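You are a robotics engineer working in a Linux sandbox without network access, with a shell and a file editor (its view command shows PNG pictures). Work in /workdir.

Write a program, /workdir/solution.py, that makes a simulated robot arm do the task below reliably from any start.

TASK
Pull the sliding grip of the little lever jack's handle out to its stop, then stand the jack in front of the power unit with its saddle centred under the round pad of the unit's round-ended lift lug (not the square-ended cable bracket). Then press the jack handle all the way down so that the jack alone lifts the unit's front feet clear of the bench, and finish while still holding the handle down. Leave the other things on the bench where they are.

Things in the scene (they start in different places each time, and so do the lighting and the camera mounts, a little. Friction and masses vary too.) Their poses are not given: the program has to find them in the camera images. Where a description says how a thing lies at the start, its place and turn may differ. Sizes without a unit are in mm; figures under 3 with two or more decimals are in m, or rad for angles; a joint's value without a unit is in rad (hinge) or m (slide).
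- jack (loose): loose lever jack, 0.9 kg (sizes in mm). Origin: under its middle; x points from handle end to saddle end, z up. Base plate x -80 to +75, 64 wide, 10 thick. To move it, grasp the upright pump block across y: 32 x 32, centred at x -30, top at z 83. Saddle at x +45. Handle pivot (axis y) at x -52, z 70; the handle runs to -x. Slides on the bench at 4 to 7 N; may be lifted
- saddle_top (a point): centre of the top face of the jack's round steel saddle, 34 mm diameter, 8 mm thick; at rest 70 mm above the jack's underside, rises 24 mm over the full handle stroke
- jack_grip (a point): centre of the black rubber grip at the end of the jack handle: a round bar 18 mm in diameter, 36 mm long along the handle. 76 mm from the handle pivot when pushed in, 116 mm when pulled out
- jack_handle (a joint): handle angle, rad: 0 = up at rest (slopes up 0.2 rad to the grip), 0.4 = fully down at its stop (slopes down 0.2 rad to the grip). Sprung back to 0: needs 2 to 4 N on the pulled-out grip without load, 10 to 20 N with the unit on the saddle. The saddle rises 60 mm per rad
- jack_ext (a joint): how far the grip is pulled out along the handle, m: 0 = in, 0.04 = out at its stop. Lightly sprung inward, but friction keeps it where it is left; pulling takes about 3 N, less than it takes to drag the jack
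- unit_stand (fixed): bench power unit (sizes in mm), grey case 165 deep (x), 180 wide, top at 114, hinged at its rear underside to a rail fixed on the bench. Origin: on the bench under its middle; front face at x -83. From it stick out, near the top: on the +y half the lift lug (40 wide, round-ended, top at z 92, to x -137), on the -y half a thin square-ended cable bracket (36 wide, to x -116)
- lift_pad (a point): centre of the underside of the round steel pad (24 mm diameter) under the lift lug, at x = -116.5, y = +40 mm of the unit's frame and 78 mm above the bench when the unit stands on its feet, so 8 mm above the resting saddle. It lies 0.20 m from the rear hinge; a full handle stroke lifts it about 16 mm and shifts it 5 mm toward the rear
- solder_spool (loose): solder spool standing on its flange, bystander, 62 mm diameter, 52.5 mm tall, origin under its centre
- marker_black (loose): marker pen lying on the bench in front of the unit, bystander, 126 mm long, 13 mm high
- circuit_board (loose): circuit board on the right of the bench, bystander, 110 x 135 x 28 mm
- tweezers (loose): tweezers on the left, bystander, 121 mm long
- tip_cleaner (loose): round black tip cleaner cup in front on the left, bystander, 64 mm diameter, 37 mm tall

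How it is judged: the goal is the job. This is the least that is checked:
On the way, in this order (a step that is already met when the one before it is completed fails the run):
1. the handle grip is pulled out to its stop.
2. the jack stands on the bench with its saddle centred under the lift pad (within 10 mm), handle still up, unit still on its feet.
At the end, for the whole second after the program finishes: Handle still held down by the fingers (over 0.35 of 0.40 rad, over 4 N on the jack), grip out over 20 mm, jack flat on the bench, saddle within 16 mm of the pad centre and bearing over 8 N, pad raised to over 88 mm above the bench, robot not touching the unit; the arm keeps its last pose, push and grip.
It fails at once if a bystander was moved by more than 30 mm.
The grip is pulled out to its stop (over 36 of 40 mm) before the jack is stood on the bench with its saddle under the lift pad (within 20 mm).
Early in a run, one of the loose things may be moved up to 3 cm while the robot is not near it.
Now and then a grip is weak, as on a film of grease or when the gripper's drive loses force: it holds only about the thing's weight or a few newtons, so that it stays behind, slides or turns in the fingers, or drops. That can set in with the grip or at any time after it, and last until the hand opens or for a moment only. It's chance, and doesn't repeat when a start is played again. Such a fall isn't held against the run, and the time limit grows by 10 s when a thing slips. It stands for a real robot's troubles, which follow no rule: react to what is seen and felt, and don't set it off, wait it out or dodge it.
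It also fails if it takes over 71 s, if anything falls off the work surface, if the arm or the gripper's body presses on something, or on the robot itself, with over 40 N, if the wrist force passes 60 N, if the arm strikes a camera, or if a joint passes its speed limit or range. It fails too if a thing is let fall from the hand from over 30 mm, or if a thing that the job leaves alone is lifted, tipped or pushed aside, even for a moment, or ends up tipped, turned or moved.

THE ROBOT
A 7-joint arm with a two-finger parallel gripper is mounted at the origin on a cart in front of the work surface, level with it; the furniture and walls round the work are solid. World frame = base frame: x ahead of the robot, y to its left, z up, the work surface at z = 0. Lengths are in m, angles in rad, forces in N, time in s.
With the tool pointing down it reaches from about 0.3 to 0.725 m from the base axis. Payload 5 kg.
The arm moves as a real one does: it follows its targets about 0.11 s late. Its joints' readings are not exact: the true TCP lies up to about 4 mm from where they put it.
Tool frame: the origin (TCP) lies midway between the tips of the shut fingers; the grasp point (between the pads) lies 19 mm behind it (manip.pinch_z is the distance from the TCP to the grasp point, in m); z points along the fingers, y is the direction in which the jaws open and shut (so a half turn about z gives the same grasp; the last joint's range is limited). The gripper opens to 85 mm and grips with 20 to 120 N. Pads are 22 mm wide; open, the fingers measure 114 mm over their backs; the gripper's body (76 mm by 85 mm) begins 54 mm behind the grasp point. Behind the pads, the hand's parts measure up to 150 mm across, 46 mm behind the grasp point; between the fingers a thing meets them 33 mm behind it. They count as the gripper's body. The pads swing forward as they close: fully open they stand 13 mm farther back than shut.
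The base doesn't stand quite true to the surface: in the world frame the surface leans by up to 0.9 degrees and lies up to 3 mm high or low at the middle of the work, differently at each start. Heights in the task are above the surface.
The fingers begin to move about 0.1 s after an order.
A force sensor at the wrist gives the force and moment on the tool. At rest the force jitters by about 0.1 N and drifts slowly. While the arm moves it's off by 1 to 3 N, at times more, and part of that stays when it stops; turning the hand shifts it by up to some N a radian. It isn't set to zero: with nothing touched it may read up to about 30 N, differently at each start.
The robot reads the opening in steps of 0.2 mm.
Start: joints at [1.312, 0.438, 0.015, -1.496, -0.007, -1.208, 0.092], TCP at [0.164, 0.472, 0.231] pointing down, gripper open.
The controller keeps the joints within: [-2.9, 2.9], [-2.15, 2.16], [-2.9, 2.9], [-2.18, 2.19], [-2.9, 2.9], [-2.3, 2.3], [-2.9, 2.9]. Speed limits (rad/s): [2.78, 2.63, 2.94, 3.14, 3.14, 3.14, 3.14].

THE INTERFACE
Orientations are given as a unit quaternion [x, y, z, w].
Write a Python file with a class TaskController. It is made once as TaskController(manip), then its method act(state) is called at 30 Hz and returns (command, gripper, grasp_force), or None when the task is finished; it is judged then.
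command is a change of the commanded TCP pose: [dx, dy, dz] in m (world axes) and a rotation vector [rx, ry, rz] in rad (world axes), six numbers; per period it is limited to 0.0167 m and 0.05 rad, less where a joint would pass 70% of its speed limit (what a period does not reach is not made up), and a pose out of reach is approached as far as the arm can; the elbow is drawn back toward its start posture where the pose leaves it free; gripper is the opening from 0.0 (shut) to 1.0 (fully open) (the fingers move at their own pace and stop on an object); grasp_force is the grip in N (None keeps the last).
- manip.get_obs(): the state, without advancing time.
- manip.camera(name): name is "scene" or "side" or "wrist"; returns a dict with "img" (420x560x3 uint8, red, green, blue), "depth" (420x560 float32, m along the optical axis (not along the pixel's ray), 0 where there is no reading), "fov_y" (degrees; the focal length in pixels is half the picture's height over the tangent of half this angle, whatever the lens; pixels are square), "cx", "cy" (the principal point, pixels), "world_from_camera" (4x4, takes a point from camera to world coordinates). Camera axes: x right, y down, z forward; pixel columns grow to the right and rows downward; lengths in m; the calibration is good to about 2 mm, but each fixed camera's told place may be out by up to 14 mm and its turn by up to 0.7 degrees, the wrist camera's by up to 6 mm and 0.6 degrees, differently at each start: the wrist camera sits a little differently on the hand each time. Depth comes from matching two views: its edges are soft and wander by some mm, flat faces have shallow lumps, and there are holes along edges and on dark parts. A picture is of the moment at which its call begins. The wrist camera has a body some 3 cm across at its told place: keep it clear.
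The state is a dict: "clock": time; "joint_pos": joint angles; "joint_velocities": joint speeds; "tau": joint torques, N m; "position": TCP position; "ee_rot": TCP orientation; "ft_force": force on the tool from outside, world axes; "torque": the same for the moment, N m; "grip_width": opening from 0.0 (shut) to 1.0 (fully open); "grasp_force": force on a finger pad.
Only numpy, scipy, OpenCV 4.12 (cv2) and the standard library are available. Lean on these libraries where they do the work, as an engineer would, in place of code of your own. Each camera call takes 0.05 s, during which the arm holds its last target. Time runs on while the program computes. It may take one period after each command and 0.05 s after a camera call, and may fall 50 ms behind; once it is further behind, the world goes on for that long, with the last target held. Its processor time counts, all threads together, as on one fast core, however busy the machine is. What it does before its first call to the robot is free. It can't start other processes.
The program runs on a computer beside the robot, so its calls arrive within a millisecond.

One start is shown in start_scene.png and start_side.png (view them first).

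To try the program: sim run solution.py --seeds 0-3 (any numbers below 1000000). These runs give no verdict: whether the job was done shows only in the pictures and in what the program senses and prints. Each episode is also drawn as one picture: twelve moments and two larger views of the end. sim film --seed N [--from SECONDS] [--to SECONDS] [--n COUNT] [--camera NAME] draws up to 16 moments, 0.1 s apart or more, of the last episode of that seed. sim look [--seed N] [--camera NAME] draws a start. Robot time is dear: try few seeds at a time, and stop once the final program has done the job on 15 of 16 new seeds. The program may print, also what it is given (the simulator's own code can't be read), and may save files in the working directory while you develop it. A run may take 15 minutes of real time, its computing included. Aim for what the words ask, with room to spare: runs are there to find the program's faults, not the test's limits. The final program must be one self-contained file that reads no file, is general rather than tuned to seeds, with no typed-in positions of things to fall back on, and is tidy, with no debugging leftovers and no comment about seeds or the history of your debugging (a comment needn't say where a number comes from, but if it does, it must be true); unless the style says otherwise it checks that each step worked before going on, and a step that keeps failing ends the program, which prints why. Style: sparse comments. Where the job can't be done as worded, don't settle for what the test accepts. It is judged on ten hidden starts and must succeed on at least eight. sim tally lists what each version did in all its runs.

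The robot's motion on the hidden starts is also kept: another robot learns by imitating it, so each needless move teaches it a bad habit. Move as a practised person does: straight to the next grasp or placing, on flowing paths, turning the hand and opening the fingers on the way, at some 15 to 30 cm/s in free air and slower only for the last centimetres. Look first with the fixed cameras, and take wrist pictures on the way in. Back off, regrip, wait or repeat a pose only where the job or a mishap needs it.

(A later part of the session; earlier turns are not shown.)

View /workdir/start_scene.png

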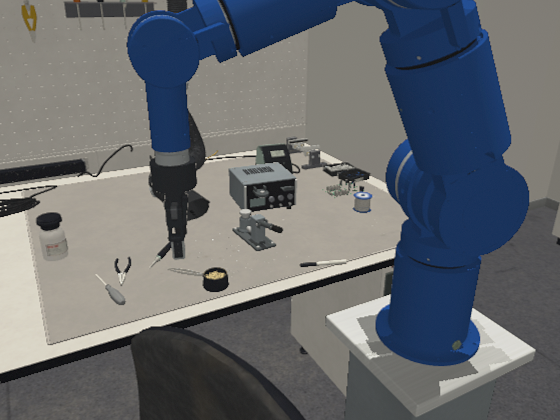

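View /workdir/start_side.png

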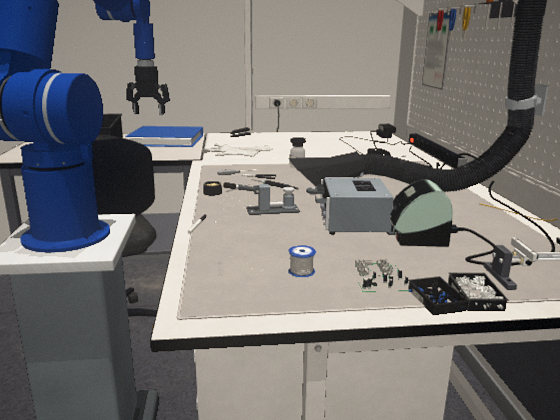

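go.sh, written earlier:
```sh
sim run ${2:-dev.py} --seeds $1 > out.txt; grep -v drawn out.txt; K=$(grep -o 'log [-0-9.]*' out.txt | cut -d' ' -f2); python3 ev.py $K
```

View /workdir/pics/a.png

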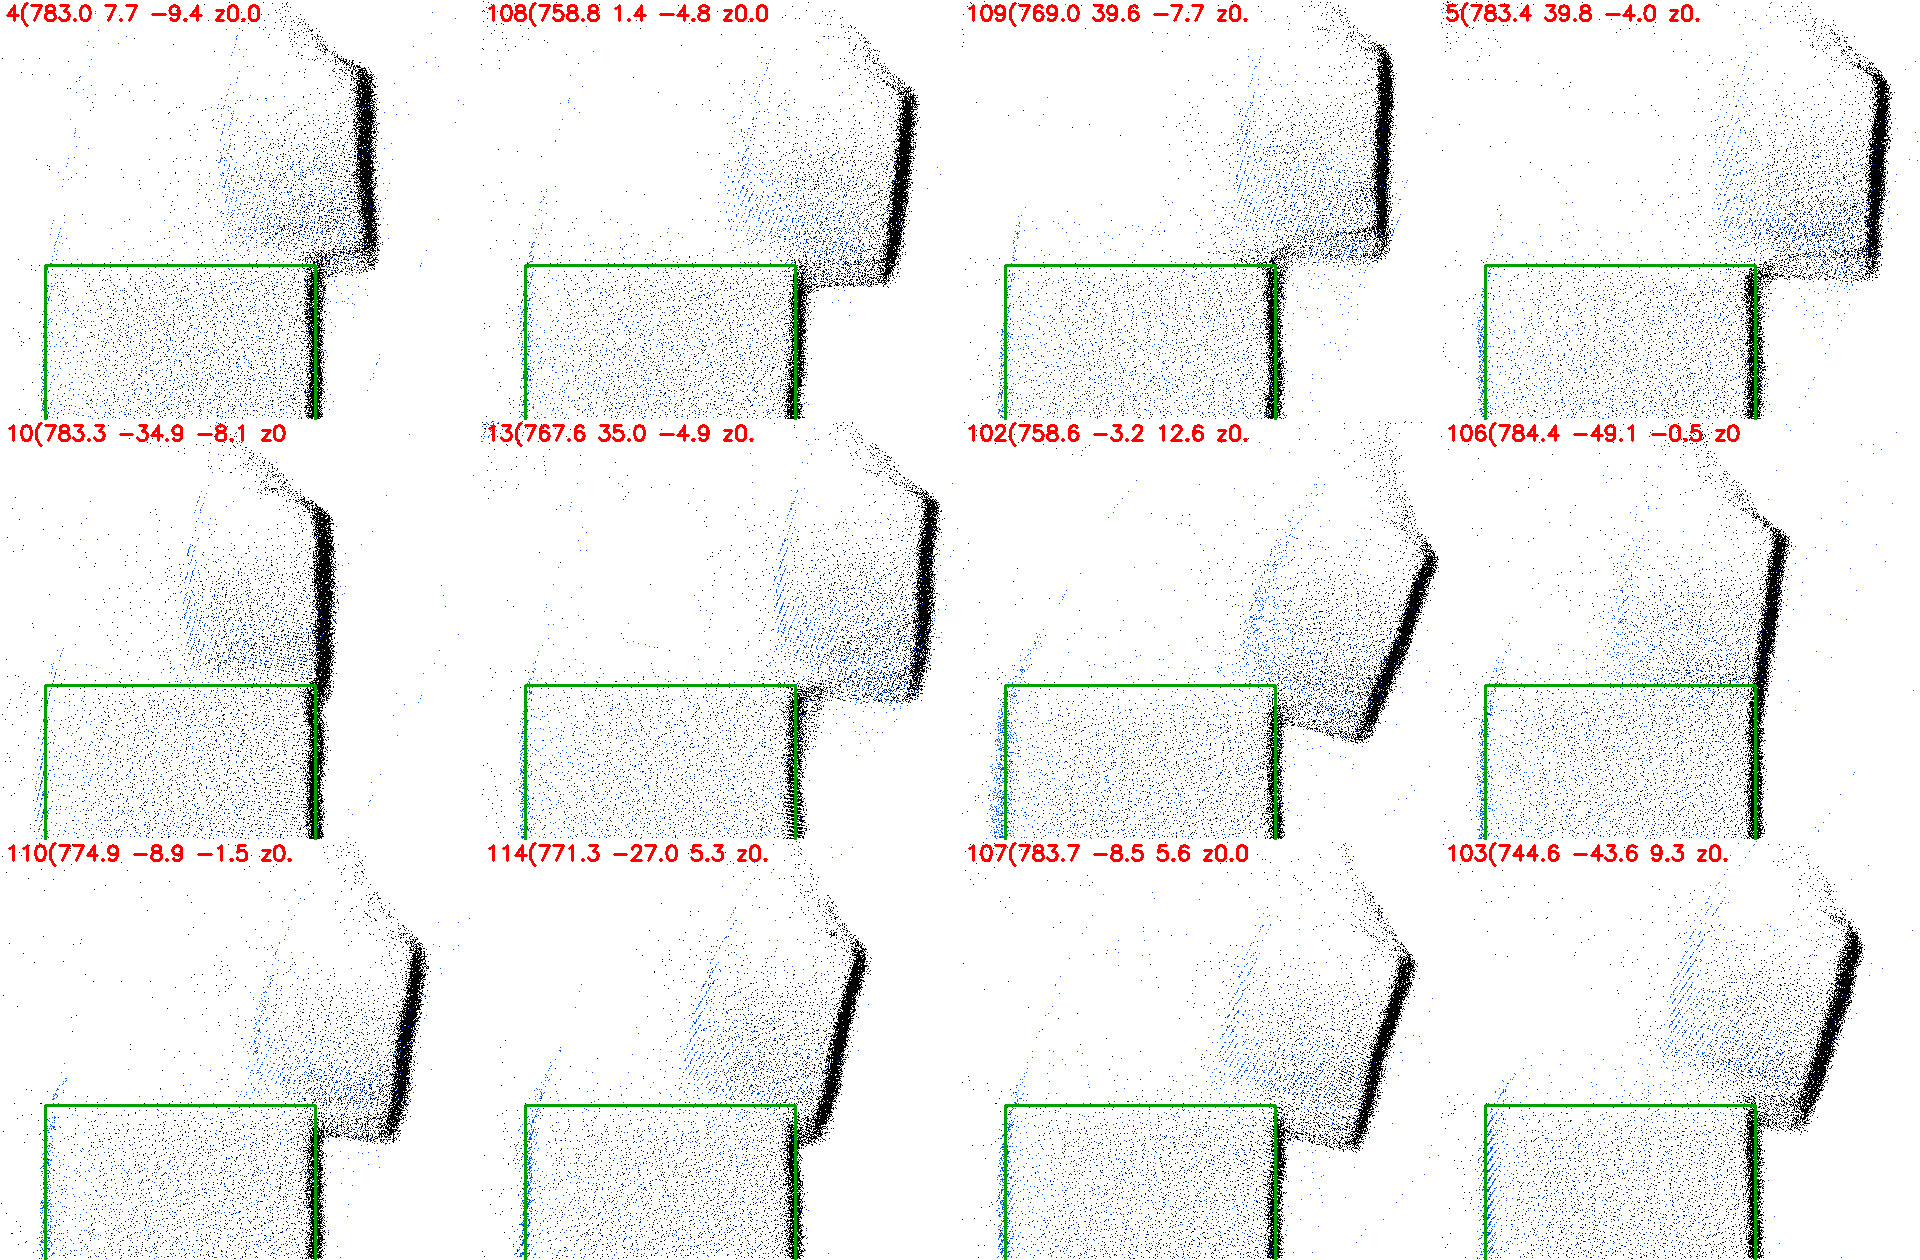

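```bash
cd /workdir && cat solution.py
```

```bash
cd /workdir && cat dev.py go.sh show.py ev.py; sim tally; ls data pics
```

```text
"""Pull out the lever jack's grip, stand the jack under the lift pad and press its handle down."""
from contextlib import suppress
from dataclasses import dataclass, replace

import cv2
import numpy as np
from scipy.optimize import least_squares
from scipy.spatial.transform import Rotation

cv2.setNumThreads(1)

DT = 1 / 30
JAW = 0.085
TRIES = 4
MAT = 0.0023  # the bench's visible top lies this far above the level that heights are given from

# Jack frame
SADDLE = np.array([0.045, 0.0, 0.070])
PIVOT = np.array([-0.052, 0.0, 0.070])
BLOCK_TOP = np.array([-0.030, 0.0, 0.083])
BLOCK_GRASP = np.array([-0.027, 0.0, 0.053])
SLOPE = 0.2
ALONG = np.array([-np.cos(SLOPE), 0.0, np.sin(SLOPE)])
ABOVE = np.array([np.sin(SLOPE), 0.0, np.cos(SLOPE)])
SLEEVE_END, GRIP_AT, GRIP_HALF, GRIP_R, TRAVEL = 0.0557, 0.076, 0.018, 0.009, 0.040

# Unit frame
PAD = np.array([-0.1165, 0.040, 0.078])
LUG_R, LUG_TOP = 0.020, 0.092
FRONT_BIAS = 0.005  # the fixed cameras show the knobbed front face about this much too far forward

CARRY_HEIGHT, SLIDE_HEIGHT = 0.024, 0.0035
STAND_OFF = 0.050
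OPEN, SPEED, CARRY_SPEED = 0.056, 0.29, 0.21
PRESS_LIMIT = 46.0
GIVE = 0.0025  # at the handle's stop the TCP sits this much lower than rigid geometry says

# Spots for the jack, as the saddle's offset from the pad and the jack's turn from the unit.
# It comes down at a landing and slides in to a berth. The first of each is used unless a bystander is in the way.
BERTHS = np.array([(-0.015 * abs(turn), side, turn) for side in (0, -0.003, 0.003) for turn in (0, -0.1, 0.1, -0.2, 0.2)])
LANDINGS = np.array([(-STAND_OFF * np.cos(bearing), STAND_OFF * np.sin(bearing), turn)
                     for bearing in (0, -0.4, 0.4, -0.8, 0.8) for turn in (0, -0.17, 0.17, -0.35, 0.35)])


class Failure(Exception):
    pass


class Slip(Exception):
    pass


def yaw_matrix(yaw):
    c, s = np.cos(yaw), np.sin(yaw)
    return np.array([[c, -s, 0], [s, c, 0], [0, 0, 1]])


@dataclass
class Pose:
    """Pose of a thing; z is its height over the bench."""
    x: float
    y: float
    yaw: float
    z: float = 0.0
    pitch: float = 0.0
    ext: float = 0.0

    def frame(self):
        c, s = np.cos(self.pitch), np.sin(self.pitch)
        return yaw_matrix(self.yaw) @ [[c, 0, s], [0, 1, 0], [-s, 0, c]], np.array([self.x, self.y, self.z])

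    def world(self, p):
        rot, origin = self.frame()
        return np.asarray(p) @ rot.T + origin

    def local(self, p):
        rot, origin = self.frame()
        return (p - origin) @ rot

    def shifted(self, d):
        return replace(self, x=self.x + d[0], y=self.y + d[1])


# ---- Shapes, as signed distances ----

def solid(*excess):
    return np.sqrt(sum(np.maximum(e, 0) ** 2 for e in excess)) + np.minimum(np.maximum.reduce(excess), 0)


def span(v, lo, hi):
    return np.maximum(lo - v, v - hi)


def jack_parts(p, ext):
    x, y, z = p.T
    side = np.abs(y)
    s = (p - PIVOT) @ ALONG
    r = np.hypot(y, (p - PIVOT) @ ABOVE)
    grip = GRIP_AT + ext
    return np.array([
        solid(span(x, -0.0455, -0.0145), side - 0.0155, span(z, 0, 0.083)),
        solid(np.hypot(x - SADDLE[0], y) - 0.0165, span(z, 0, SADDLE[2])),
        solid(r - 0.007, span(s, 0, SLEEVE_END)),
        solid(r - GRIP_R, span(s, grip - GRIP_HALF, grip + GRIP_HALF)),
        solid(r - 0.005, span(s, 0, grip)),
        solid(span(x, -0.080, 0.075), side - 0.032, span(z, -0.01, 0.010)),
        solid(span(x, -0.060, -0.045), span(side, 0.009, 0.015), span(z, 0, 0.077)),
        solid(np.hypot(y, z - 0.021) - 0.007, span(x, -0.02, 0.04))])


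def jack_distance(p, pose):
    return jack_parts(pose.local(p), pose.ext).min(0)


def plate_gap(points, pose):
    """Least distance in plan from the jack's base plate to any of the points."""
    x, y, _ = pose.local(points).T
    return solid(span(x, -0.080, 0.075), np.abs(y) - 0.032).min(initial=1.0)


def lug_outline(x, y):
    return np.hypot(np.minimum(x - PAD[0], 0), y - PAD[1]) - LUG_R


def unit_distance(p, pose):
    x, y, z = pose.local(p).T
    return np.minimum.reduce([
        solid(np.abs(x) - 0.083, np.abs(y) - 0.090, span(z, 0.012, 0.114)),
        solid(lug_outline(x, y), x, span(z, PAD[2] + 0.004, LUG_TOP)),
        solid(span(x, -0.116, 0), np.abs(y + 0.045) - 0.018, span(z, 0.086, 0.091))])


def fit(distance, points, pose, free, scale):
    """Robustly adjust the named fields of pose so that the points lie on the shape."""
    start = np.array([getattr(pose, name) for name in free])
    unit = np.array([0.01 if name in ("yaw", "pitch") else 0.001 for name in free])

    def at(v):
        return replace(pose, **dict(zip(free, start + (v - 10) * unit)))

    def residual(v):
        return np.r_[distance(points, at(v)) / scale, 0.02 * (v - 10)]

    return at(least_squares(residual, np.full(len(free), 10.0), loss="cauchy", max_nfev=12, ftol=1e-4).x)


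def thin(points, count):
    return points[::len(points) // count + 1]


# ---- Pictures ----

def back_project(cam, stride):
    depth = cam["depth"][::stride, ::stride]
    rows, cols = cam["depth"].shape
    focal = rows / 2 / np.tan(np.radians(cam["fov_y"]) / 2)
    u = ((np.arange(0, cols, stride) - cam["cx"]) / focal).astype(np.float32)
    v = ((np.arange(0, rows, stride) - cam["cy"]) / focal).astype(np.float32)
    return np.dstack([u * depth, v[:, None] * depth, depth]), focal


def transform(matrix, points):
    return cv2.transform(points, matrix[:3].astype(np.float32))


def tool_matrix(state):
    matrix = np.eye(4)
    matrix[:3, :3] = Rotation.from_quat(state["ee_rot"]).as_matrix()
    matrix[:3, 3] = state["position"]
    return matrix


class WristMount:
    """Where the wrist camera really sits, found from its view of the fully open finger pads."""

    def __init__(self, cam, state):
        self.told = np.linalg.inv(tool_matrix(state)) @ cam["world_from_camera"]
        x, y, z = transform(self.told, back_project(cam, 1)[0])[cam["depth"] > 0].T
        pads = (np.abs(x) < 0.025) & (span(np.abs(y), 0.030, 0.060) < 0)
        middle = pads & (span(z, -0.042, -0.026) < 0)
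        dx = np.percentile(x[middle], 90) - 0.0112
        inner = middle & (span(x - dx, -0.006, 0.006) < 0)
        dy = (np.percentile(y[inner & (y > 0)], 30) + np.percentile(y[inner & (y < 0)], 70)) / 2
        heel = (span(x - dx, 0, 0.008) < 0) & (span(np.abs(y - dy), 0.0445, 0.048) < 0) & (span(z, -0.058, -0.043) < 0)
        dz = np.median(z[heel]) + 0.051 if heel.sum() > 10 else 0.0
        self.true = self.told.copy()
        self.true[:3, 3] -= np.clip([dx, dy, dz], -0.008, 0.008)
        self.focal = back_project(cam, 8)[1]

    def sees(self, state, point, margin):
        p = np.linalg.solve(tool_matrix(state) @ self.true, np.r_[point, 1])
        u, v = self.focal * p[:2] / p[2]
        return abs(u) < 200 and -205 + margin * self.focal / p[2] < v < 50


class View:
    """A picture as points (x, y, height over the bench)."""

    def __init__(self, cam, mount=None, opening=0.0):
        self.cam = cam
        self.stride = 2 if mount else 1
        self.pose = cam["world_from_camera"]
        seen, self.focal = back_project(cam, self.stride)
        self.valid = seen[..., 2] > 0
        if mount:
            tool = self.pose @ np.linalg.inv(mount.told)
            self.tcp = np.r_[tool[:3, 3], np.arctan2(tool[1, 0], tool[0, 0])]
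            self.pose = tool @ mount.true
            x, y, z = np.moveaxis(transform(mount.true, seen), -1, 0)
            self.valid &= (z > -0.045) & ~((z < 0.004) & (np.abs(x) < 0.016) & (np.abs(y) > opening / 2 - 0.002))
        self.grid = transform(self.pose, seen)
        x, y, z = np.moveaxis(self.grid, -1, 0)
        self.valid &= (x > 0.28) & (x < 0.95) & (np.abs(y) < 0.55) & (z > -0.05) & (z < 0.2)
        self.plane = self.fit_bench(thin(self.grid[self.valid & (z < 0.03)], 3000))
        z -= self.bench(x, y)
        self.points = self.grid[self.valid]

    @staticmethod
    def fit_bench(p):
        if len(p) < 100:
            raise Failure("the bench is not in view")
        rows = np.c_[p[:, :2], np.ones(len(p))]
        plane = np.array([0, 0, np.median(p[:, 2])])
        for band in (0.012, 0.006, 0.004, 0.003, 0.002):
            near = np.abs(p[:, 2] - rows @ plane) < band
            plane = np.linalg.lstsq(rows[near], p[near, 2], rcond=None)[0]
        return plane - [0, 0, MAT]

    def bench(self, x, y):
        return self.plane[0] * x + self.plane[1] * y + self.plane[2]

    def near(self, centre, radius, lowest):
        p = self.points
        return p[(p[:, 2] > lowest) & (np.abs(p[:, 0] - centre[0]) < radius) & (np.abs(p[:, 1] - centre[1]) < radius)]

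    def sample(self, points):
        """The brightness seen toward each point, and how far the measured surface is from it."""
        p = points.copy()
        p[..., 2] += self.bench(p[..., 0], p[..., 1])
        p = (p - self.pose[:3, 3]) @ self.pose[:3, :3]
        pixels = (self.focal * p[..., :2] / p[..., 2:] + [self.cam["cx"], self.cam["cy"]]).astype(np.float32)
        grey = cv2.cvtColor(self.cam["img"], cv2.COLOR_RGB2GRAY).astype(np.float32)
        depth = cv2.remap(self.cam["depth"], pixels, None, cv2.INTER_NEAREST)
        return (cv2.remap(grey, pixels, None, cv2.INTER_LINEAR, borderMode=cv2.BORDER_REPLICATE),
                np.where(depth > 0, np.abs(depth - p[..., 2]), 0))

    def obstacles(self, jack):
        """Points on the things that lie on the bench around the jack."""
        height = np.ascontiguousarray(self.grid[..., 2])
        x, y, _ = np.moveaxis(jack.local(self.grid), -1, 0)
        mask = self.valid & (span(height, 0.008, 0.06) < 0) & ((span(x, -0.2, 0.09) > 0) | (np.abs(y) > 0.045))
        mask &= np.abs(cv2.Laplacian(cv2.medianBlur(height, 3), -1)) < 0.01
        return thin(self.grid[cv2.morphologyEx(mask.astype(np.uint8), cv2.MORPH_OPEN, np.ones((3, 3))) > 0], 800)


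class Plan:
    """Top-down grid for template search."""
    CELL = 0.005

    def __init__(self, centre, half):
        self.corner = np.asarray(centre[:2]) - half
        self.size = int(2 * half / self.CELL)

    def occupancy(self, points, lo, hi, full):
        p = points[(points[:, 2] > lo) & (points[:, 2] < hi)]
        cells = np.floor((p[:, :2] - self.corner) / self.CELL).astype(int)
        cells = cells[((cells >= 0) & (cells < self.size)).all(1)]
        count = np.bincount(cells @ [self.size, 1], minlength=self.size ** 2).reshape(self.size, -1)
        return np.minimum(cv2.GaussianBlur(count.astype(np.float32), (3, 3), 0) / full, 1)

    def search(self, layers, template, yaws):
        """Best pose of template(x, y), which gives one weight map for each layer."""
        gx, gy = np.mgrid[-36:37, -36:37] * self.CELL
        best = (-np.inf, None)
        for yaw in yaws:
            c, s = np.cos(yaw), np.sin(yaw)
            kernels = template(c * gx + s * gy, c * gy - s * gx)
            score = sum(cv2.filter2D(layer, -1, kernel.astype(np.float32), borderType=cv2.BORDER_CONSTANT)
                        for layer, kernel in zip(layers, kernels))
            cell = np.unravel_index(score.argmax(), score.shape)
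            if score[cell] > best[0]:
                best = (score[cell], Pose(*(self.corner + (np.array(cell) + 0.5) * self.CELL), yaw))
        return best


def jack_template(x, y):
    side = np.abs(y)
    body = (np.hypot(x - SADDLE[0], y) < 0.019) | ((span(x, -0.060, -0.012) < 0) & (side < 0.018))
    handle = (span(x, -0.150, -0.060) < 0) & (side < 0.011)
    around = (span(x, -0.175, 0.085) < 0) & (side < 0.045)
    gap = (span(x, -0.005, 0.020) < 0) & (side < 0.02)
    return np.where(body | handle, 1.0, -0.35 * around - 0.6 * gap), -1.0 * (around & (side < 0.03))


def unit_template(x, y):
    edge = np.maximum(np.abs(x) - 0.083, np.abs(y) - 0.090)
    front = (x < 0.03) * 0.7 + 0.3
    top = front * np.where(edge < 0, 1.0, -1.5 * (edge < 0.035))
    return top, -1.0 * (edge < -0.01)


def search_jack(view, plan, yaws, full):
    layers = [plan.occupancy(view.points, 0.060, 0.100, full), plan.occupancy(view.points, 0.108, 0.2, full)]
    return plan.search(layers, jack_template, yaws)


def fit_jack(view, pose, free, reach, scale):
    """Refine a jack pose; also counts the points found on its block, saddle, sleeve and grip."""
    points = view.near(pose.world([-0.04, 0, 0]), 0.15, pose.z + 0.007)
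    for band, spread in ((reach, 2 * scale), (4 * scale, scale)):
        points = thin(points, 5000)
        close = points[np.abs(jack_distance(points, pose)) < band]
        upper = close[:, 2] > pose.z + 0.02
        if upper.sum() < 20:
            return pose, np.zeros(4, int)
        pose = fit(jack_distance, np.r_[thin(close[upper], 600), thin(close[~upper], 200)], pose, free, spread)
    parts = jack_parts(pose.local(close[close[:, 2] > pose.z + 0.045]), pose.ext)[:4]
    return pose, (np.abs(parts) < 2 * scale).sum(1)


def top_error(view, pose, top):
    """How much higher than expected a flat top of the jack is seen; NaN if it is not seen."""
    x, y, z = (pose.local(view.near(pose.world(top), 0.02, 0.04)) - top).T
    z = z[np.hypot(x, y) < 0.011]
    return np.median(z) if len(z) > 40 else np.nan


def read_handle(view, pose, reach):
    """Correct the grip's extension, and the jack's place along its axis, from the ends of the bare bright rod."""
    s = np.arange(0.005, 0.155, 0.0005)
    line = PIVOT + s[:, None, None] * ALONG + 0.0045 * ABOVE + np.linspace(-1, 1, 5)[:, None] * [0, 0.002, 0]
    brightness, miss = view.sample(pose.world(line))
    rise = np.convolve(np.log(brightness.mean(1) + 8), np.r_[np.ones(4), 0, -np.ones(4)] / 4, "same")
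    on_handle = np.convolve((miss > 0.018).mean(1), np.ones(33) / 33, "same") < 0.25
    ext = s[None, :] - s[:, None] - (GRIP_AT - GRIP_HALF - SLEEVE_END)
    allowed = (span(ext, -0.001, TRAVEL + 0.005) < 0) & on_handle & (on_handle & (np.abs(s - SLEEVE_END) < reach))[:, None]
    score = np.where(allowed & (rise > 0.15)[:, None] & (rise < -0.4), rise[:, None] - rise, 0)
    i, j = np.unravel_index(score.argmax(), score.shape)
    if score[i, j] == 0:
        return None
    return replace(pose.shifted(yaw_matrix(pose.yaw) @ ALONG * (s[i] - SLEEVE_END)), ext=ext[i, j])


def centre_on_handle(view, pose):
    """Shift the jack's pose sideways onto the handle, if a close view shows that clearly elsewhere."""
    x, y, _ = pose.local(view.near(pose.world(PIVOT), 0.1, 0.072)).T
    across = y[(span(x, -0.108, -0.070) < 0) & (np.abs(y) < 0.045)]
    if len(across) < 30:
        return None
    shift = np.median(across)
    return pose.shifted(yaw_matrix(pose.yaw)[:, 1] * shift) if abs(shift) > 0.004 else pose


def fit_unit(view, pose):
    points = view.near(pose.world([0, 0, 0]), 0.2, 0.02)
    points = points[pose.local(points)[:, 0] < 0.03]
    for band, scale in ((0.035, 0.006), (0.010, 0.002)):
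        close = points[np.abs(unit_distance(points, pose)) < band]
        if len(close) < 100:
            return None
        pose = fit(unit_distance, thin(close, 1200), pose, ("x", "y", "yaw"), scale)
< truncated lines 362-744 >
...ld not be stood under the lift pad")

    def reach_block(self):
        """Bring the open fingers beside the pump block; False if it is not there."""
        motion = self.motion
        for _ in range(2):
            delta = self.hand_at(BLOCK_GRASP) - motion.goal
            duration = travel_time(np.linalg.norm(delta[:3]), delta[3])
            motion.by(delta * [1, 1, 0, 1], duration)
            motion.by(delta * [0, 0, 1, 0], duration, delay=0.4 * (delta[2] < -0.06))
            yield from self.finish(0.1)
            if not self.spot_standing_jack():
                return False
            if np.linalg.norm((self.hand_at(BLOCK_GRASP) - motion.goal)[:2]) < 0.006:
                return True
        return False

    @staticmethod
    def in_hand_frame(jack, hand):
        x, y, _ = Pose(hand[0], hand[1], hand[3]).local(jack.world([0, 0, 0]))
        return replace(jack, x=x, y=y, yaw=jack.yaw - hand[3])

    def held_jack(self, hand):
        """Where the jack is, if it is still held as it was, with the hand at this pose."""
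        x, y, _ = Pose(hand[0], hand[1], hand[3]).world([self.hold.x, self.hold.y, 0])
        return replace(self.hold, x=x, y=y, yaw=hand[3] + self.hold.yaw, z=hand[2] + self.hold.z - self.view.bench(x, y))

    def saddle_offset(self, jack):
        return (self.unit.local(jack.world(SADDLE)) - PAD)[:2]

    def jack_at(self, spot):
        """The jack's pose with its saddle offset from the pad, and itself turned from the unit, as spot says."""
        yaw = self.unit.yaw + spot[2]
        x, y, _ = self.unit.world(PAD + [spot[0], spot[1], 0]) - yaw_matrix(yaw) @ SADDLE
        return Pose(x, y, yaw)

    def hand_for(self, spot, height):
        jack = self.jack_at(spot)
        yaw = jack.yaw - self.hold.yaw
        xy = (jack.world(SADDLE) - yaw_matrix(yaw) @ self.hold.world(SADDLE))[:2]
        return np.r_[xy, self.view.bench(*xy) + height - self.hold.z, yaw]

    def tops_match(self, jack):
        """Whether the block's top, and the saddle's unless the lug hides it, are seen where this pose has them."""
        tops = [BLOCK_TOP] + [SADDLE] * bool(np.linalg.norm(self.saddle_offset(jack)) > 0.042)
        return all(abs(top_error(self.view, jack, top)) < 0.003 for top in tops)

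    def watch_jack(self):
        """Look at the held jack and the lug, and check that the jack has not moved in the fingers."""
        view = self.look()
        expected = self.held_jack(view.tcp)
        sunk = np.nan_to_num(top_error(view, expected, BLOCK_TOP))
        self.jack = jack = fit_jack(view, replace(expected, z=expected.z + sunk), ("x", "y", "z", "pitch"), 0.02, 0.001)[0]
        if not self.tops_match(jack):
            self.hold_known = False
            raise Slip("is askew in the fingers")
        self.hold = replace(self.in_hand_frame(jack, view.tcp), z=self.hold.z + jack.z - expected.z)
        self.hold_known = True
        self.spot_lug()
        moved = jack.world([SADDLE, BLOCK_TOP]) - expected.world([SADDLE, BLOCK_TOP])
        if abs(jack.pitch) > 0.035 or np.abs(moved[:, 2]).max() > 0.004 or np.abs(moved[1, :2]).max() > 0.007:
            raise Slip("has moved in the fingers")
        self.note_obstacles()

    def spot_lug(self):
        if np.linalg.norm(self.saddle_offset(self.jack)) < 0.13:
            unit = fit_lug(self.view, self.unit, self.jack)
            if unit:
                self.unit, self.lug_seen = unit, True

    def spot_standing_jack(self):
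        """Update the standing jack's pose from a wrist picture taken over its block."""
        in_full_view = np.linalg.norm(self.saddle_offset(self.jack)) > 0.042
        free = ("x", "y", "yaw") if in_full_view else ("x", "y")
        jack = fit_jack(self.look(), replace(self.jack, z=0.0, pitch=0.0), free, 0.03, 0.001)[0]
        if not self.tops_match(jack):
            return False
        self.jack = jack
        self.spot_lug()
        return True

    def clearance(self, hand):
        jack = self.held_jack(hand)
        outline = [[x, y, 0.01] for x in (-0.08, -0.04, 0, 0.04, 0.075) for y in (-0.032, 0.032)]
        rim = [SADDLE + 0.017 * np.array([np.cos(a), np.sin(a), 0]) for a in np.linspace(-1.6, 1.6, 7)]
        points = replace(jack, z=CARRY_HEIGHT).world(outline + rim)
        return unit_distance(points, self.unit).min()

    def bystanders(self):
        """The obstacle points that are not on the unit or its knobs."""
        x, y, _ = self.unit.local(self.obstacles).T
        return self.obstacles[(x < PAD[0]) | (np.abs(y) > 0.12)]

    def choose_way_in(self):
        """Choose the berth; returns the landing, and whether bystanders lie close to it."""
        points = self.bystanders()
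        points = thin(points[np.linalg.norm(points - self.unit.world(PAD), axis=1) < 0.26], 500)

        def gap(spot):
            return plate_gap(points, self.jack_at(spot))

        def way_gap(landing):
            return min(gap(self.berth + share * (landing - self.berth)) for share in (1, 0.7, 0.4))

        def best(spots, room, enough, per_side):
            if room(spots[0]) > enough:
                return spots[0]
            return max(spots, key=lambda s: min(room(s), enough) - per_side * abs(s[1]) - 0.01 * abs(s[2]))

        self.berth = best(BERTHS, gap, 0.008, 0.4)
        landing = best(LANDINGS, way_gap, 0.015, 0.08)
        return landing, gap(landing) < 0.04

    def crossing_end(self):
        return -STAND_OFF - (0.004 if self.lug_seen else 0.008), *self.choose_way_in()[0][1:]

    def plan_carry(self):
        """Lift, back away from the unit as far as is needed, and cross to the front of the lug; returns the height."""
        motion = self.motion
        start = motion.goal + [0, 0, CARRY_HEIGHT, 0]
        whole = self.hand_for(self.crossing_end(), CARRY_HEIGHT) - start
        axis = np.r_[yaw_matrix(self.unit.yaw)[:, 0], 0]
        back = min(0.0, whole @ axis) * axis
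        across = whole - back
        across_time = travel_time(np.linalg.norm(across[:3]), across[3], CARRY_SPEED)
        back_time = travel_time(np.linalg.norm(back), speed=CARRY_SPEED)
        wanted = min(0.02, self.clearance(start) - 0.002, self.clearance(start + whole) - 0.002)
        for duration, delay in [(across_time, 0.0)] + [(back_time, delay) for delay in np.linspace(0, back_time, 5)]:
            path = [start + progress(t, duration) * back + progress(t - delay, across_time) * across
                    for t in np.linspace(0, max(duration, delay + across_time), 16)]
            if min(map(self.clearance, path)) > wanted:
                break
        tall = self.bystanders()
        tall = tall[tall[:, 2] > CARRY_HEIGHT - 0.004]
        in_the_way = min(plate_gap(tall, self.held_jack(hand)) for hand in path) < 0.005
        height, lift_time = (0.07, 0.8) if in_the_way else (CARRY_HEIGHT, 0.5)
        motion.by([0, 0, height], lift_time)
        motion.by(back, duration, delay=lift_time - 0.2)
        motion.by(across, across_time, delay=lift_time - 0.2 + delay)
        return height

    def weight_felt(self, samples=3):
        return self.empty_force[2] - self.force(samples)[2]

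    def held_height(self):
        return self.held_jack(self.tcp).world([BLOCK_TOP[0], 0, 0])[2]

    def carry_until(self, done):
        """Keep moving while feeling for a lost or snagged jack, and ease it up if it rubs on the bench."""
        while not done():
            self.aloft = self.aloft + 1 if self.held_height() > 0.002 else 0
            if self.aloft > 3 and self.weight_felt(2) < 3.5:
                raise Slip("no longer hangs from the fingers")
            if self.weight_felt() > 20 or np.linalg.norm((self.force() - self.empty_force)[:2]) > 20:
                raise Slip("has caught on something")
            if self.weight_felt(1) < 0:
                self.motion.by([0, 0, 0.0003], DT)
            yield

    def carry(self):
        """Bring the held jack's saddle under the pad, just clear of the bench."""
        motion, started = self.motion, self.motion.time
        far = np.linalg.norm(self.saddle_offset(self.jack)) > STAND_OFF + 0.01
        if far:
            height = self.plan_carry()
        else:
            self.choose_way_in()
            motion.by([0, 0, SLIDE_HEIGHT - 0.001], 0.3)
        self.aloft = 0
        while motion.time < started + 0.4 and self.held_height() < 0.0004:
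            yield
        self.squeeze = 70.0
        yield from self.carry_until(lambda: motion.time > started + 0.45)
        self.watch_jack()
        if far:
            yield from self.cross_to_lug(height)
        way = self.hand_for(self.berth, SLIDE_HEIGHT) - motion.goal
        motion.by(way, max(0.6 + 12 * np.linalg.norm(way[:2]), 0.6 + 2.5 * abs(way[3])))
        for left in (0.8, 0.45):
            if motion.left > left:
                yield from self.carry_until(lambda: motion.left <= left)
                self.watch_jack()
                motion.to(self.hand_for(self.berth, SLIDE_HEIGHT), 0.45)
        yield from self.carry_until(lambda: motion.left <= 0.2)

    def cross_to_lug(self, height):
        motion = self.motion

        def beside():
            return abs(self.saddle_offset(self.held_jack(self.tcp))[1])

        while motion.left > 0.35:
            due, was_far = motion.time + 1.0, beside() > 0.11
            yield from self.carry_until(lambda: motion.time > due or motion.left <= 0.35 or was_far and beside() < 0.09)
            self.watch_jack()
            if motion.left > 0.35:
                motion.to(self.hand_for(self.crossing_end(), height), motion.left)
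        landing, tight = self.choose_way_in()
        way = self.hand_for(landing, SLIDE_HEIGHT) - motion.goal
        duration = 0.5 + 4 * np.linalg.norm(way[:2]) + abs(way[3])
        motion.by(way * [1, 1, 0, 1], duration)
        motion.by(way * [0, 0, 1, 0], 0.45 + 8 * height, delay=tight * (duration - 0.3))
        yield from self.carry_until(lambda: motion.left <= 0.25)

    def recover_from_slip(self):
        motion = self.motion
        dropped = self.weight_felt(2) < 3.5
        if dropped:
            self.opening = OPEN
        # The arm runs behind its target, so send it back to where it is before it drags the jack over.
        motion.halt()
        motion.to(np.r_[self.tcp[:2], max(self.tcp[2] + 0.001, motion.now[2]), self.tcp[3]], 3 * DT if dropped else 0.25)
        yield from self.finish(-0.25)
        if not dropped and self.weight_felt() > 3.5:
            with suppress(Slip):
                self.watch_jack()
            if self.hold_known:
                yield from self.set_down(0.001)
            else:
                yield from self.feel_for_bench()
        yield from self.let_go(OPEN - 0.004)

    def feel_for_bench(self):
        motion = self.motion
        while self.weight_felt(1) > 4.5 and self.tcp[2] - self.view.bench(*self.tcp[:2]) > BLOCK_GRASP[2] + 0.002:
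            motion.by([0, 0, -0.008 * DT], DT)
            yield
        motion.by([0, 0, 0.001], DT)

    def set_down(self, height):
        """Lower the jack to the bench. The contact is very stiff, so the hand is not sent on below this height."""
        motion = self.motion
        drop = max(0.0, self.held_jack(motion.goal).world([BLOCK_TOP[0], 0, 0])[2] - height)
        motion.by([0, 0, -drop], 0.45 + 25 * drop)
        while motion.left > -0.5 and (motion.left > 0.15 or self.held_height() > height + 0.002):
            if self.weight_felt(1) < 3.5:
                motion.halt()
                motion.by([0, 0, -0.13 * motion.velocity[2]], DT)
                return
            yield

    # -- Pressing --

    def fingertips_on_grip(self, slope):
        """The hand's pose with the flat of the shut fingertips resting on the grip, the handle at this slope."""
        reach = GRIP_AT + min(self.jack.ext, TRAVEL) + 0.003
        touch = reach + np.sign(slope) * 0.011
        return self.hand_at(PIVOT + [-reach * np.cos(slope), 0, touch * np.sin(slope) + GRIP_R * np.cos(slope)])

    def press_handle(self):
        """Press the grip down with the shut fingertips; True once it is held at its stop under the unit's load."""
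        motion = self.motion
        over = self.fingertips_on_grip(SLOPE) + [0, 0, 0.015, 0]
        motion.by([0, 0, over[2] - motion.goal[2]], 0.7)
        motion.to(over, 1.05, delay=0.05)
        while motion.left > 0 and self.tcp[2] < over[2] - 0.015:
            yield
        self.opening, self.squeeze = 0.0, 60.0
        yield from self.finish(0.2)
        if self.spot_handle(self.look(), 0.012) and self.jack.ext < TRAVEL - 0.008:
            print("The grip has slid back in.")
            return False
        motion.to(self.fingertips_on_grip(SLOPE)[:2], 0.3)
        yield from self.finish(0.25)
        held = yield from self.push_to_stop(self.fingertips_on_grip(-SLOPE)[2] - GIVE)
        if not held:
            motion.to(over, 0.9)
            yield from self.finish()
        return held

    def push_to_stop(self, stop):
        motion = self.motion
        motion.by([0, 0, stop + 0.004 - motion.goal[2]], 1.45)
        motion.by(yaw_matrix(self.jack.yaw) @ [-0.003, 0, 0], 0.6, delay=0.3)
        motion.by([0, 0, -0.011], 2.2, delay=0.95)
        yield from self.wait(0.33)
        free, loads, creeping = self.force(4)[2], [], False
        while True:
            push, short = self.force(1)[2] - free, self.tcp[2] - stop
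            if 0.003 < short < 0.028:
                loads.append(push)
            load = np.median(loads[-12:]) if loads else 0.0
            at_stop = short < 0.007 and push > load + (4 if short < 0.003 else 9)
            if at_stop or push > PRESS_LIMIT or motion.left <= 0:
                break
            if push > 26 and not creeping:
                creeping = True
                motion.brake(0.1)
                motion.by([0, 0, stop - 0.005 - motion.goal[2]], 0.6 + max(short, 0.002) / 0.005)
            yield
        motion.halt()
        if push > PRESS_LIMIT and short > 0.003:
            raise Failure(f"the unit is blocked from rising, with the handle {short * 1000:.0f} mm short of its stop at {push:.0f} N")
        if load < 6 or not at_stop:
            print(f"The handle does not bear the unit at its stop (load {load:.0f} N); placing the jack again.")
            return False
        # Settle a few newtons onto the stop: much more would tip the jack.
        target = min(load + 6, PRESS_LIMIT)
        motion.by([0, 0, 0.0003], DT)
        for _ in range(12):
            yield
            motion.by([0, 0, np.clip(self.force(1)[2] - free - target, -10, 10) * 6e-6], DT)
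        push = self.force(3)[2] - free
        if push < 0.8 * load:
            print("The fingers have lost the handle; placing the jack again.")
            return False
        off = np.linalg.norm(self.saddle_offset(self.jack)) * 1000
        print(f"Holding the handle at its stop with {push:.0f} N (load {load:.0f} N), saddle {off:.0f} mm off centre.")
        return True
```

```text
import sys, pickle, os, time, numpy as np
sys.path.insert(0,'/workdir')
import solution as S
f=lambda p:'None' if p is None else f'({p.x*1e3:.1f} {p.y*1e3:.1f} {np.degrees(p.yaw):.1f} z{p.z*1e3:.1f} p{np.degrees(p.pitch):.1f} e{p.ext*1e3:.1f})'
class M:
    def __init__(s,m,o): s.m=m;s.o=o
    def camera(s,n):
        c=s.m.camera(n);s.o.pics.append((n,c,s.o.state));return c
class TaskController(S.TaskController):
    def __init__(s,m):
        s.pics=[];s.log=[];s.ev=[];s.raw=m;super().__init__(M(m,s))
    def act(s,st):
        r=super().act(st)
        s.log.append((st,s.motion.now.copy(),s.opening))
        if r is None:
            for n in('side','scene'): s.manip.camera(n)
            key=f"{s.log[0][0]['ft_force'][2]:.2f}"
            print('log',key,'end',round(st['clock'],2),getattr(s,'dbg',''))
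            pickle.dump((s.pics,s.log,s.ev),open(f'/workdir/data/r_{key}.pkl','wb'))
        return r
def wrap(name):
    o=getattr(S.TaskController,name)
    def w(s,*a,**k):
        try: r=o(s,*a,**k)
        except S.Slip: print('SLIP',s.state['clock'],f(s.jack));raise
        u=getattr(s,'unit',None)
        s.ev.append((name,len(s.pics)-1,s.jack,u))
        print(f"{s.state['clock']:.2f} #{len(s.pics)-1} {name[:12]} {r} J{f(s.jack)}",*( [f'pad{(u.world(S.PAD)[:2]*1e3).round(1)} off{(s.saddle_offset(s.jack)*1e3).round(1)}',getattr(s,'lug_seen','')] if u else []))
        return r
    setattr(TaskController,name,w)
for n in('survey','spot_jack','spot_handle','watch_jack','spot_standing_jack'): wrap(n)
sim run ${2:-dev.py} --seeds $1 > out.txt; grep -v drawn out.txt; K=$(grep -o 'log [-0-9.]*' out.txt | cut -d' ' -f2); python3 ev.py $K
import sys,pickle,cv2,numpy as np
np.set_printoptions(precision=1,suppress=True,linewidth=200)
pics,log,ev=pickle.load(open(f'data/r_{sys.argv[1]}.pkl','rb'))
if sys.argv[2]=='p':
    ims=[pics[int(i)][1]['img'][...,::-1] for i in sys.argv[3:]]
    ims=[(255*(i/255.)**.7).astype(np.uint8) for i in ims]
    while len(ims)%3: ims.append(ims[0]*0)
    cv2.imwrite('pics/a.png',np.vstack([np.hstack(ims[i:i+3]) for i in range(0,len(ims),3)]))
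else:
    a,b,n=map(float,sys.argv[3:6]);f0=log[0][0]['ft_force'];t0=log[0][0]['torque']
    for st,c,o in log[::int(n)]:
        if a<=st['clock']<=b: print(f"{st['clock']:.2f}",c[:3]*1e3,(st['position']-c[:3])*1e3,'F',st['ft_force']-f0,'T',(st['torque']-t0)*100,f"w{st['grip_width']*85:.1f} g{st['grasp_force']:.0f}")
from t1 import *
import sys
from scipy import ndimage as ndi
tiles=[]
for key in sys.argv[1:]:
  pics,log,ev=pickle.load(open(f'data/r_{key}.pkl','rb'))
  m=WristMount(pics[2][1],pics[2][2]);U=ev[-1][3]
  def slope(c):
    q=U.local(View(c).points);k=(abs(q[:,0]+.005)<.06)&(abs(q[:,1]+.02)<.05)&(q[:,2]>.1)&(q[:,2]<.14);q=q[k]
    return np.median(q[:,2])
  lift=np.mean([slope(pics[-2][1])-slope(pics[1][1]),slope(pics[-1][1])-slope(pics[0][1])])*.2/.088
  t=np.array([l[0]['clock'] for l in log]);F=np.array([l[0]['ft_force'] for l in log]);F-=F[0]
  tp=pics[ev[-1][1]][2]['clock'];pre=t<tp
  P=np.array([l[0]['position'] for l in log]);sp=np.linalg.norm(np.diff(P,axis=0),axis=1)/np.diff(t)
  W=[e for e in ev if e[0]=='watch_jack'];v=View(pics[W[0][1]][1],m,.031);q=W[0][2].local(v.points)
  pts=[];cols=[]
  for n,i,j,u in ev:
    if n in('spot_jack','spot_handle'):
      v=View(pics[i][1],m,pics[i][2]['grip_width']*JAW);k=v.valid&(v.grid[...,2]>.008)&(v.grid[...,2]<.06)
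      k&=jack_distance(v.grid.reshape(-1,3),j).reshape(k.shape)>.02
      k&=abs(cv2.Laplacian(cv2.medianBlur(v.grid[...,2].copy(),3),-1))<.01
      k=cv2.morphologyEx(k.astype(np.uint8),cv2.MORPH_OPEN,np.ones((3,3)))>0
      pts.append(v.grid[k])
  pts=np.concatenate(pts);q=U.local(pts)-PAD;lane=q[(abs(q[:,1])<.036)&(q[:,0]<-.03)]
  print(key,f'lift {lift*1e3:.1f} maxF before press {np.linalg.norm(F[pre],axis=1).max():.1f} at {t[pre][np.linalg.norm(F[pre],axis=1).argmax()]:.1f} final {F[-1].round(1)} vmax {sp.max():.2f} lane gap',round((-.125-lane[:,0].max())*1e3) if len(lane) else None)
  im=viz.scat(q[:,1]*-1,q[:,0],(-.35,.35),(-.3,.1),900)
  for e in W+[ev[-1]]:
    c=U.local(e[2].world([[-.08,-.032,0],[.075,-.032,0],[.075,.032,0],[-.08,.032,0]]))-PAD
    cv2.polylines(im,[np.c_[(.35-c[:,1])*900,(.1-c[:,0])*900].astype(np.int32)],True,(255,0,0))
  cv2.putText(im,key,(5,20),0,.6,(0,0,0));tiles.append(im)
while len(tiles)%3: tiles.append(tiles[0]*0)
cv2.imwrite('pics/b.png',np.vstack([np.hstack(tiles[i:i+3]) for i in range(0,len(tiles),3)]))
version 1, probe.py: 8 runs, on seeds 0-7; peak wrist force 0 N, highest fall 0 mm, largest shift of a thing to be left alone 0 mm
version 2, probe2.py: 1 runs, on seeds 2; peak wrist force 1 N, highest fall 0 mm, largest shift of a thing to be left alone 0 mm
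version 3, dev.py: 2 runs, on seeds 2; peak wrist force 48 N, highest fall 0 mm, largest shift of a thing to be left alone 0 mm
version 4, dev.py: 4 runs, on seeds 0-3; peak wrist force 28 N, highest fall 0 mm, largest shift of a thing to be left alone 0 mm
version 5, dev.py: 20 runs, on seeds 4-7,10-17; peak wrist force 60 N, highest fall 0 mm, largest shift of a thing to be left alone 5 mm
version 6, slip.py: 4 runs, on seeds 0-3; peak wrist force 64 N, highest fall 5 mm, largest shift of a thing to be left alone 0 mm
version 7, slip.py: 4 runs, on seeds 0-1,6-7; peak wrist force 52 N, highest fall 15 mm, largest shift of a thing to be left alone 0 mm
version 8, obst.py: 4 runs, on seeds 0-3; peak wrist force 29 N, highest fall 1 mm, largest shift of a thing to be left alone 0 mm
version 9, solution.py as it stands: 16 runs, on seeds 100-115; peak wrist force 51 N, highest fall 0 mm, largest shift of a thing to be left alone 0 mm
version 10, probe3.py: 12 runs, on seeds 4-5,10,13,102-103,106-110,114; peak wrist force 0 N, highest fall 0 mm, largest shift of a thing to be left alone 0 mm
data:
p0.pkl
p1.pkl
p2.pkl
p3.pkl
p4.pkl
p5.pkl
p6.pkl
p7.pkl
q_-1.62.pkl
q_-1.96.pkl
q_-11.55.pkl
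q_-13.66.pkl
q_-2.42.pkl
q_-3.75.pkl
q_1.47.pkl
q_10.66.pkl
q_13.13.pkl
q_3.27.pkl
q_3.52.pkl
q_6.84.pkl
r_-15.20.pkl
r_-17.74.pkl
r_-2.42.pkl
r_-2.96.pkl
r_-3.51.pkl
r_-3.75.pkl
r_-4.57.pkl
r_-4.62.pkl
r_-6.26.pkl
r_0.37.pkl
r_1.11.pkl
r_1.57.pkl
r_10.66.pkl
r_4.93.pkl
r_6.62.pkl
r_6.84.pkl
w2.pkl

pics:
a.png
b.png
c.png
film_10_2.png
film_11_2.png
film_15_0.png
film_15_1.png
film_15_2.png
film_15_3.png
film_19_4.png
film_19_5.png
film_19_6.png
film_19_7.png
film_23_4.png
film_23_5.png
film_23_6.png
film_23_7.png
film_27_0.png
film_27_1.png
film_27_2.png
film_27_3.png
film_31_0.png
film_31_1.png
film_31_6.png
film_31_7.png
film_35_0.png
film_35_1.png
film_35_2.png
film_35_3.png
film_43_10.png
film_43_11.png
film_43_12.png
film_43_13.png
film_43_14.png
film_43_15.png
film_43_16.png
film_43_17.png
film_47_12.png
film_47_15.png
film_47_17.png
film_47_6.png
film_55_100.png
film_55_101.png
film_55_102.png
film_55_103.png
film_55_104.png
film_55_105.png
film_55_106.png
film_55_107.png
film_63_108.png
film_63_109.png
film_63_110.png
film_63_111.png
film_63_112.png
film_63_113.png
film_63_114.png
film_63_115.png
film_9_2.png
look_1.png
look_2.png
look_3.png
look_4.png
part_0_5.png
part_1_6.png
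part_2_4.png
part_3_4.png
part_4_0.png
part_5_0.png
part_6_17.png
part_7_15.png
```

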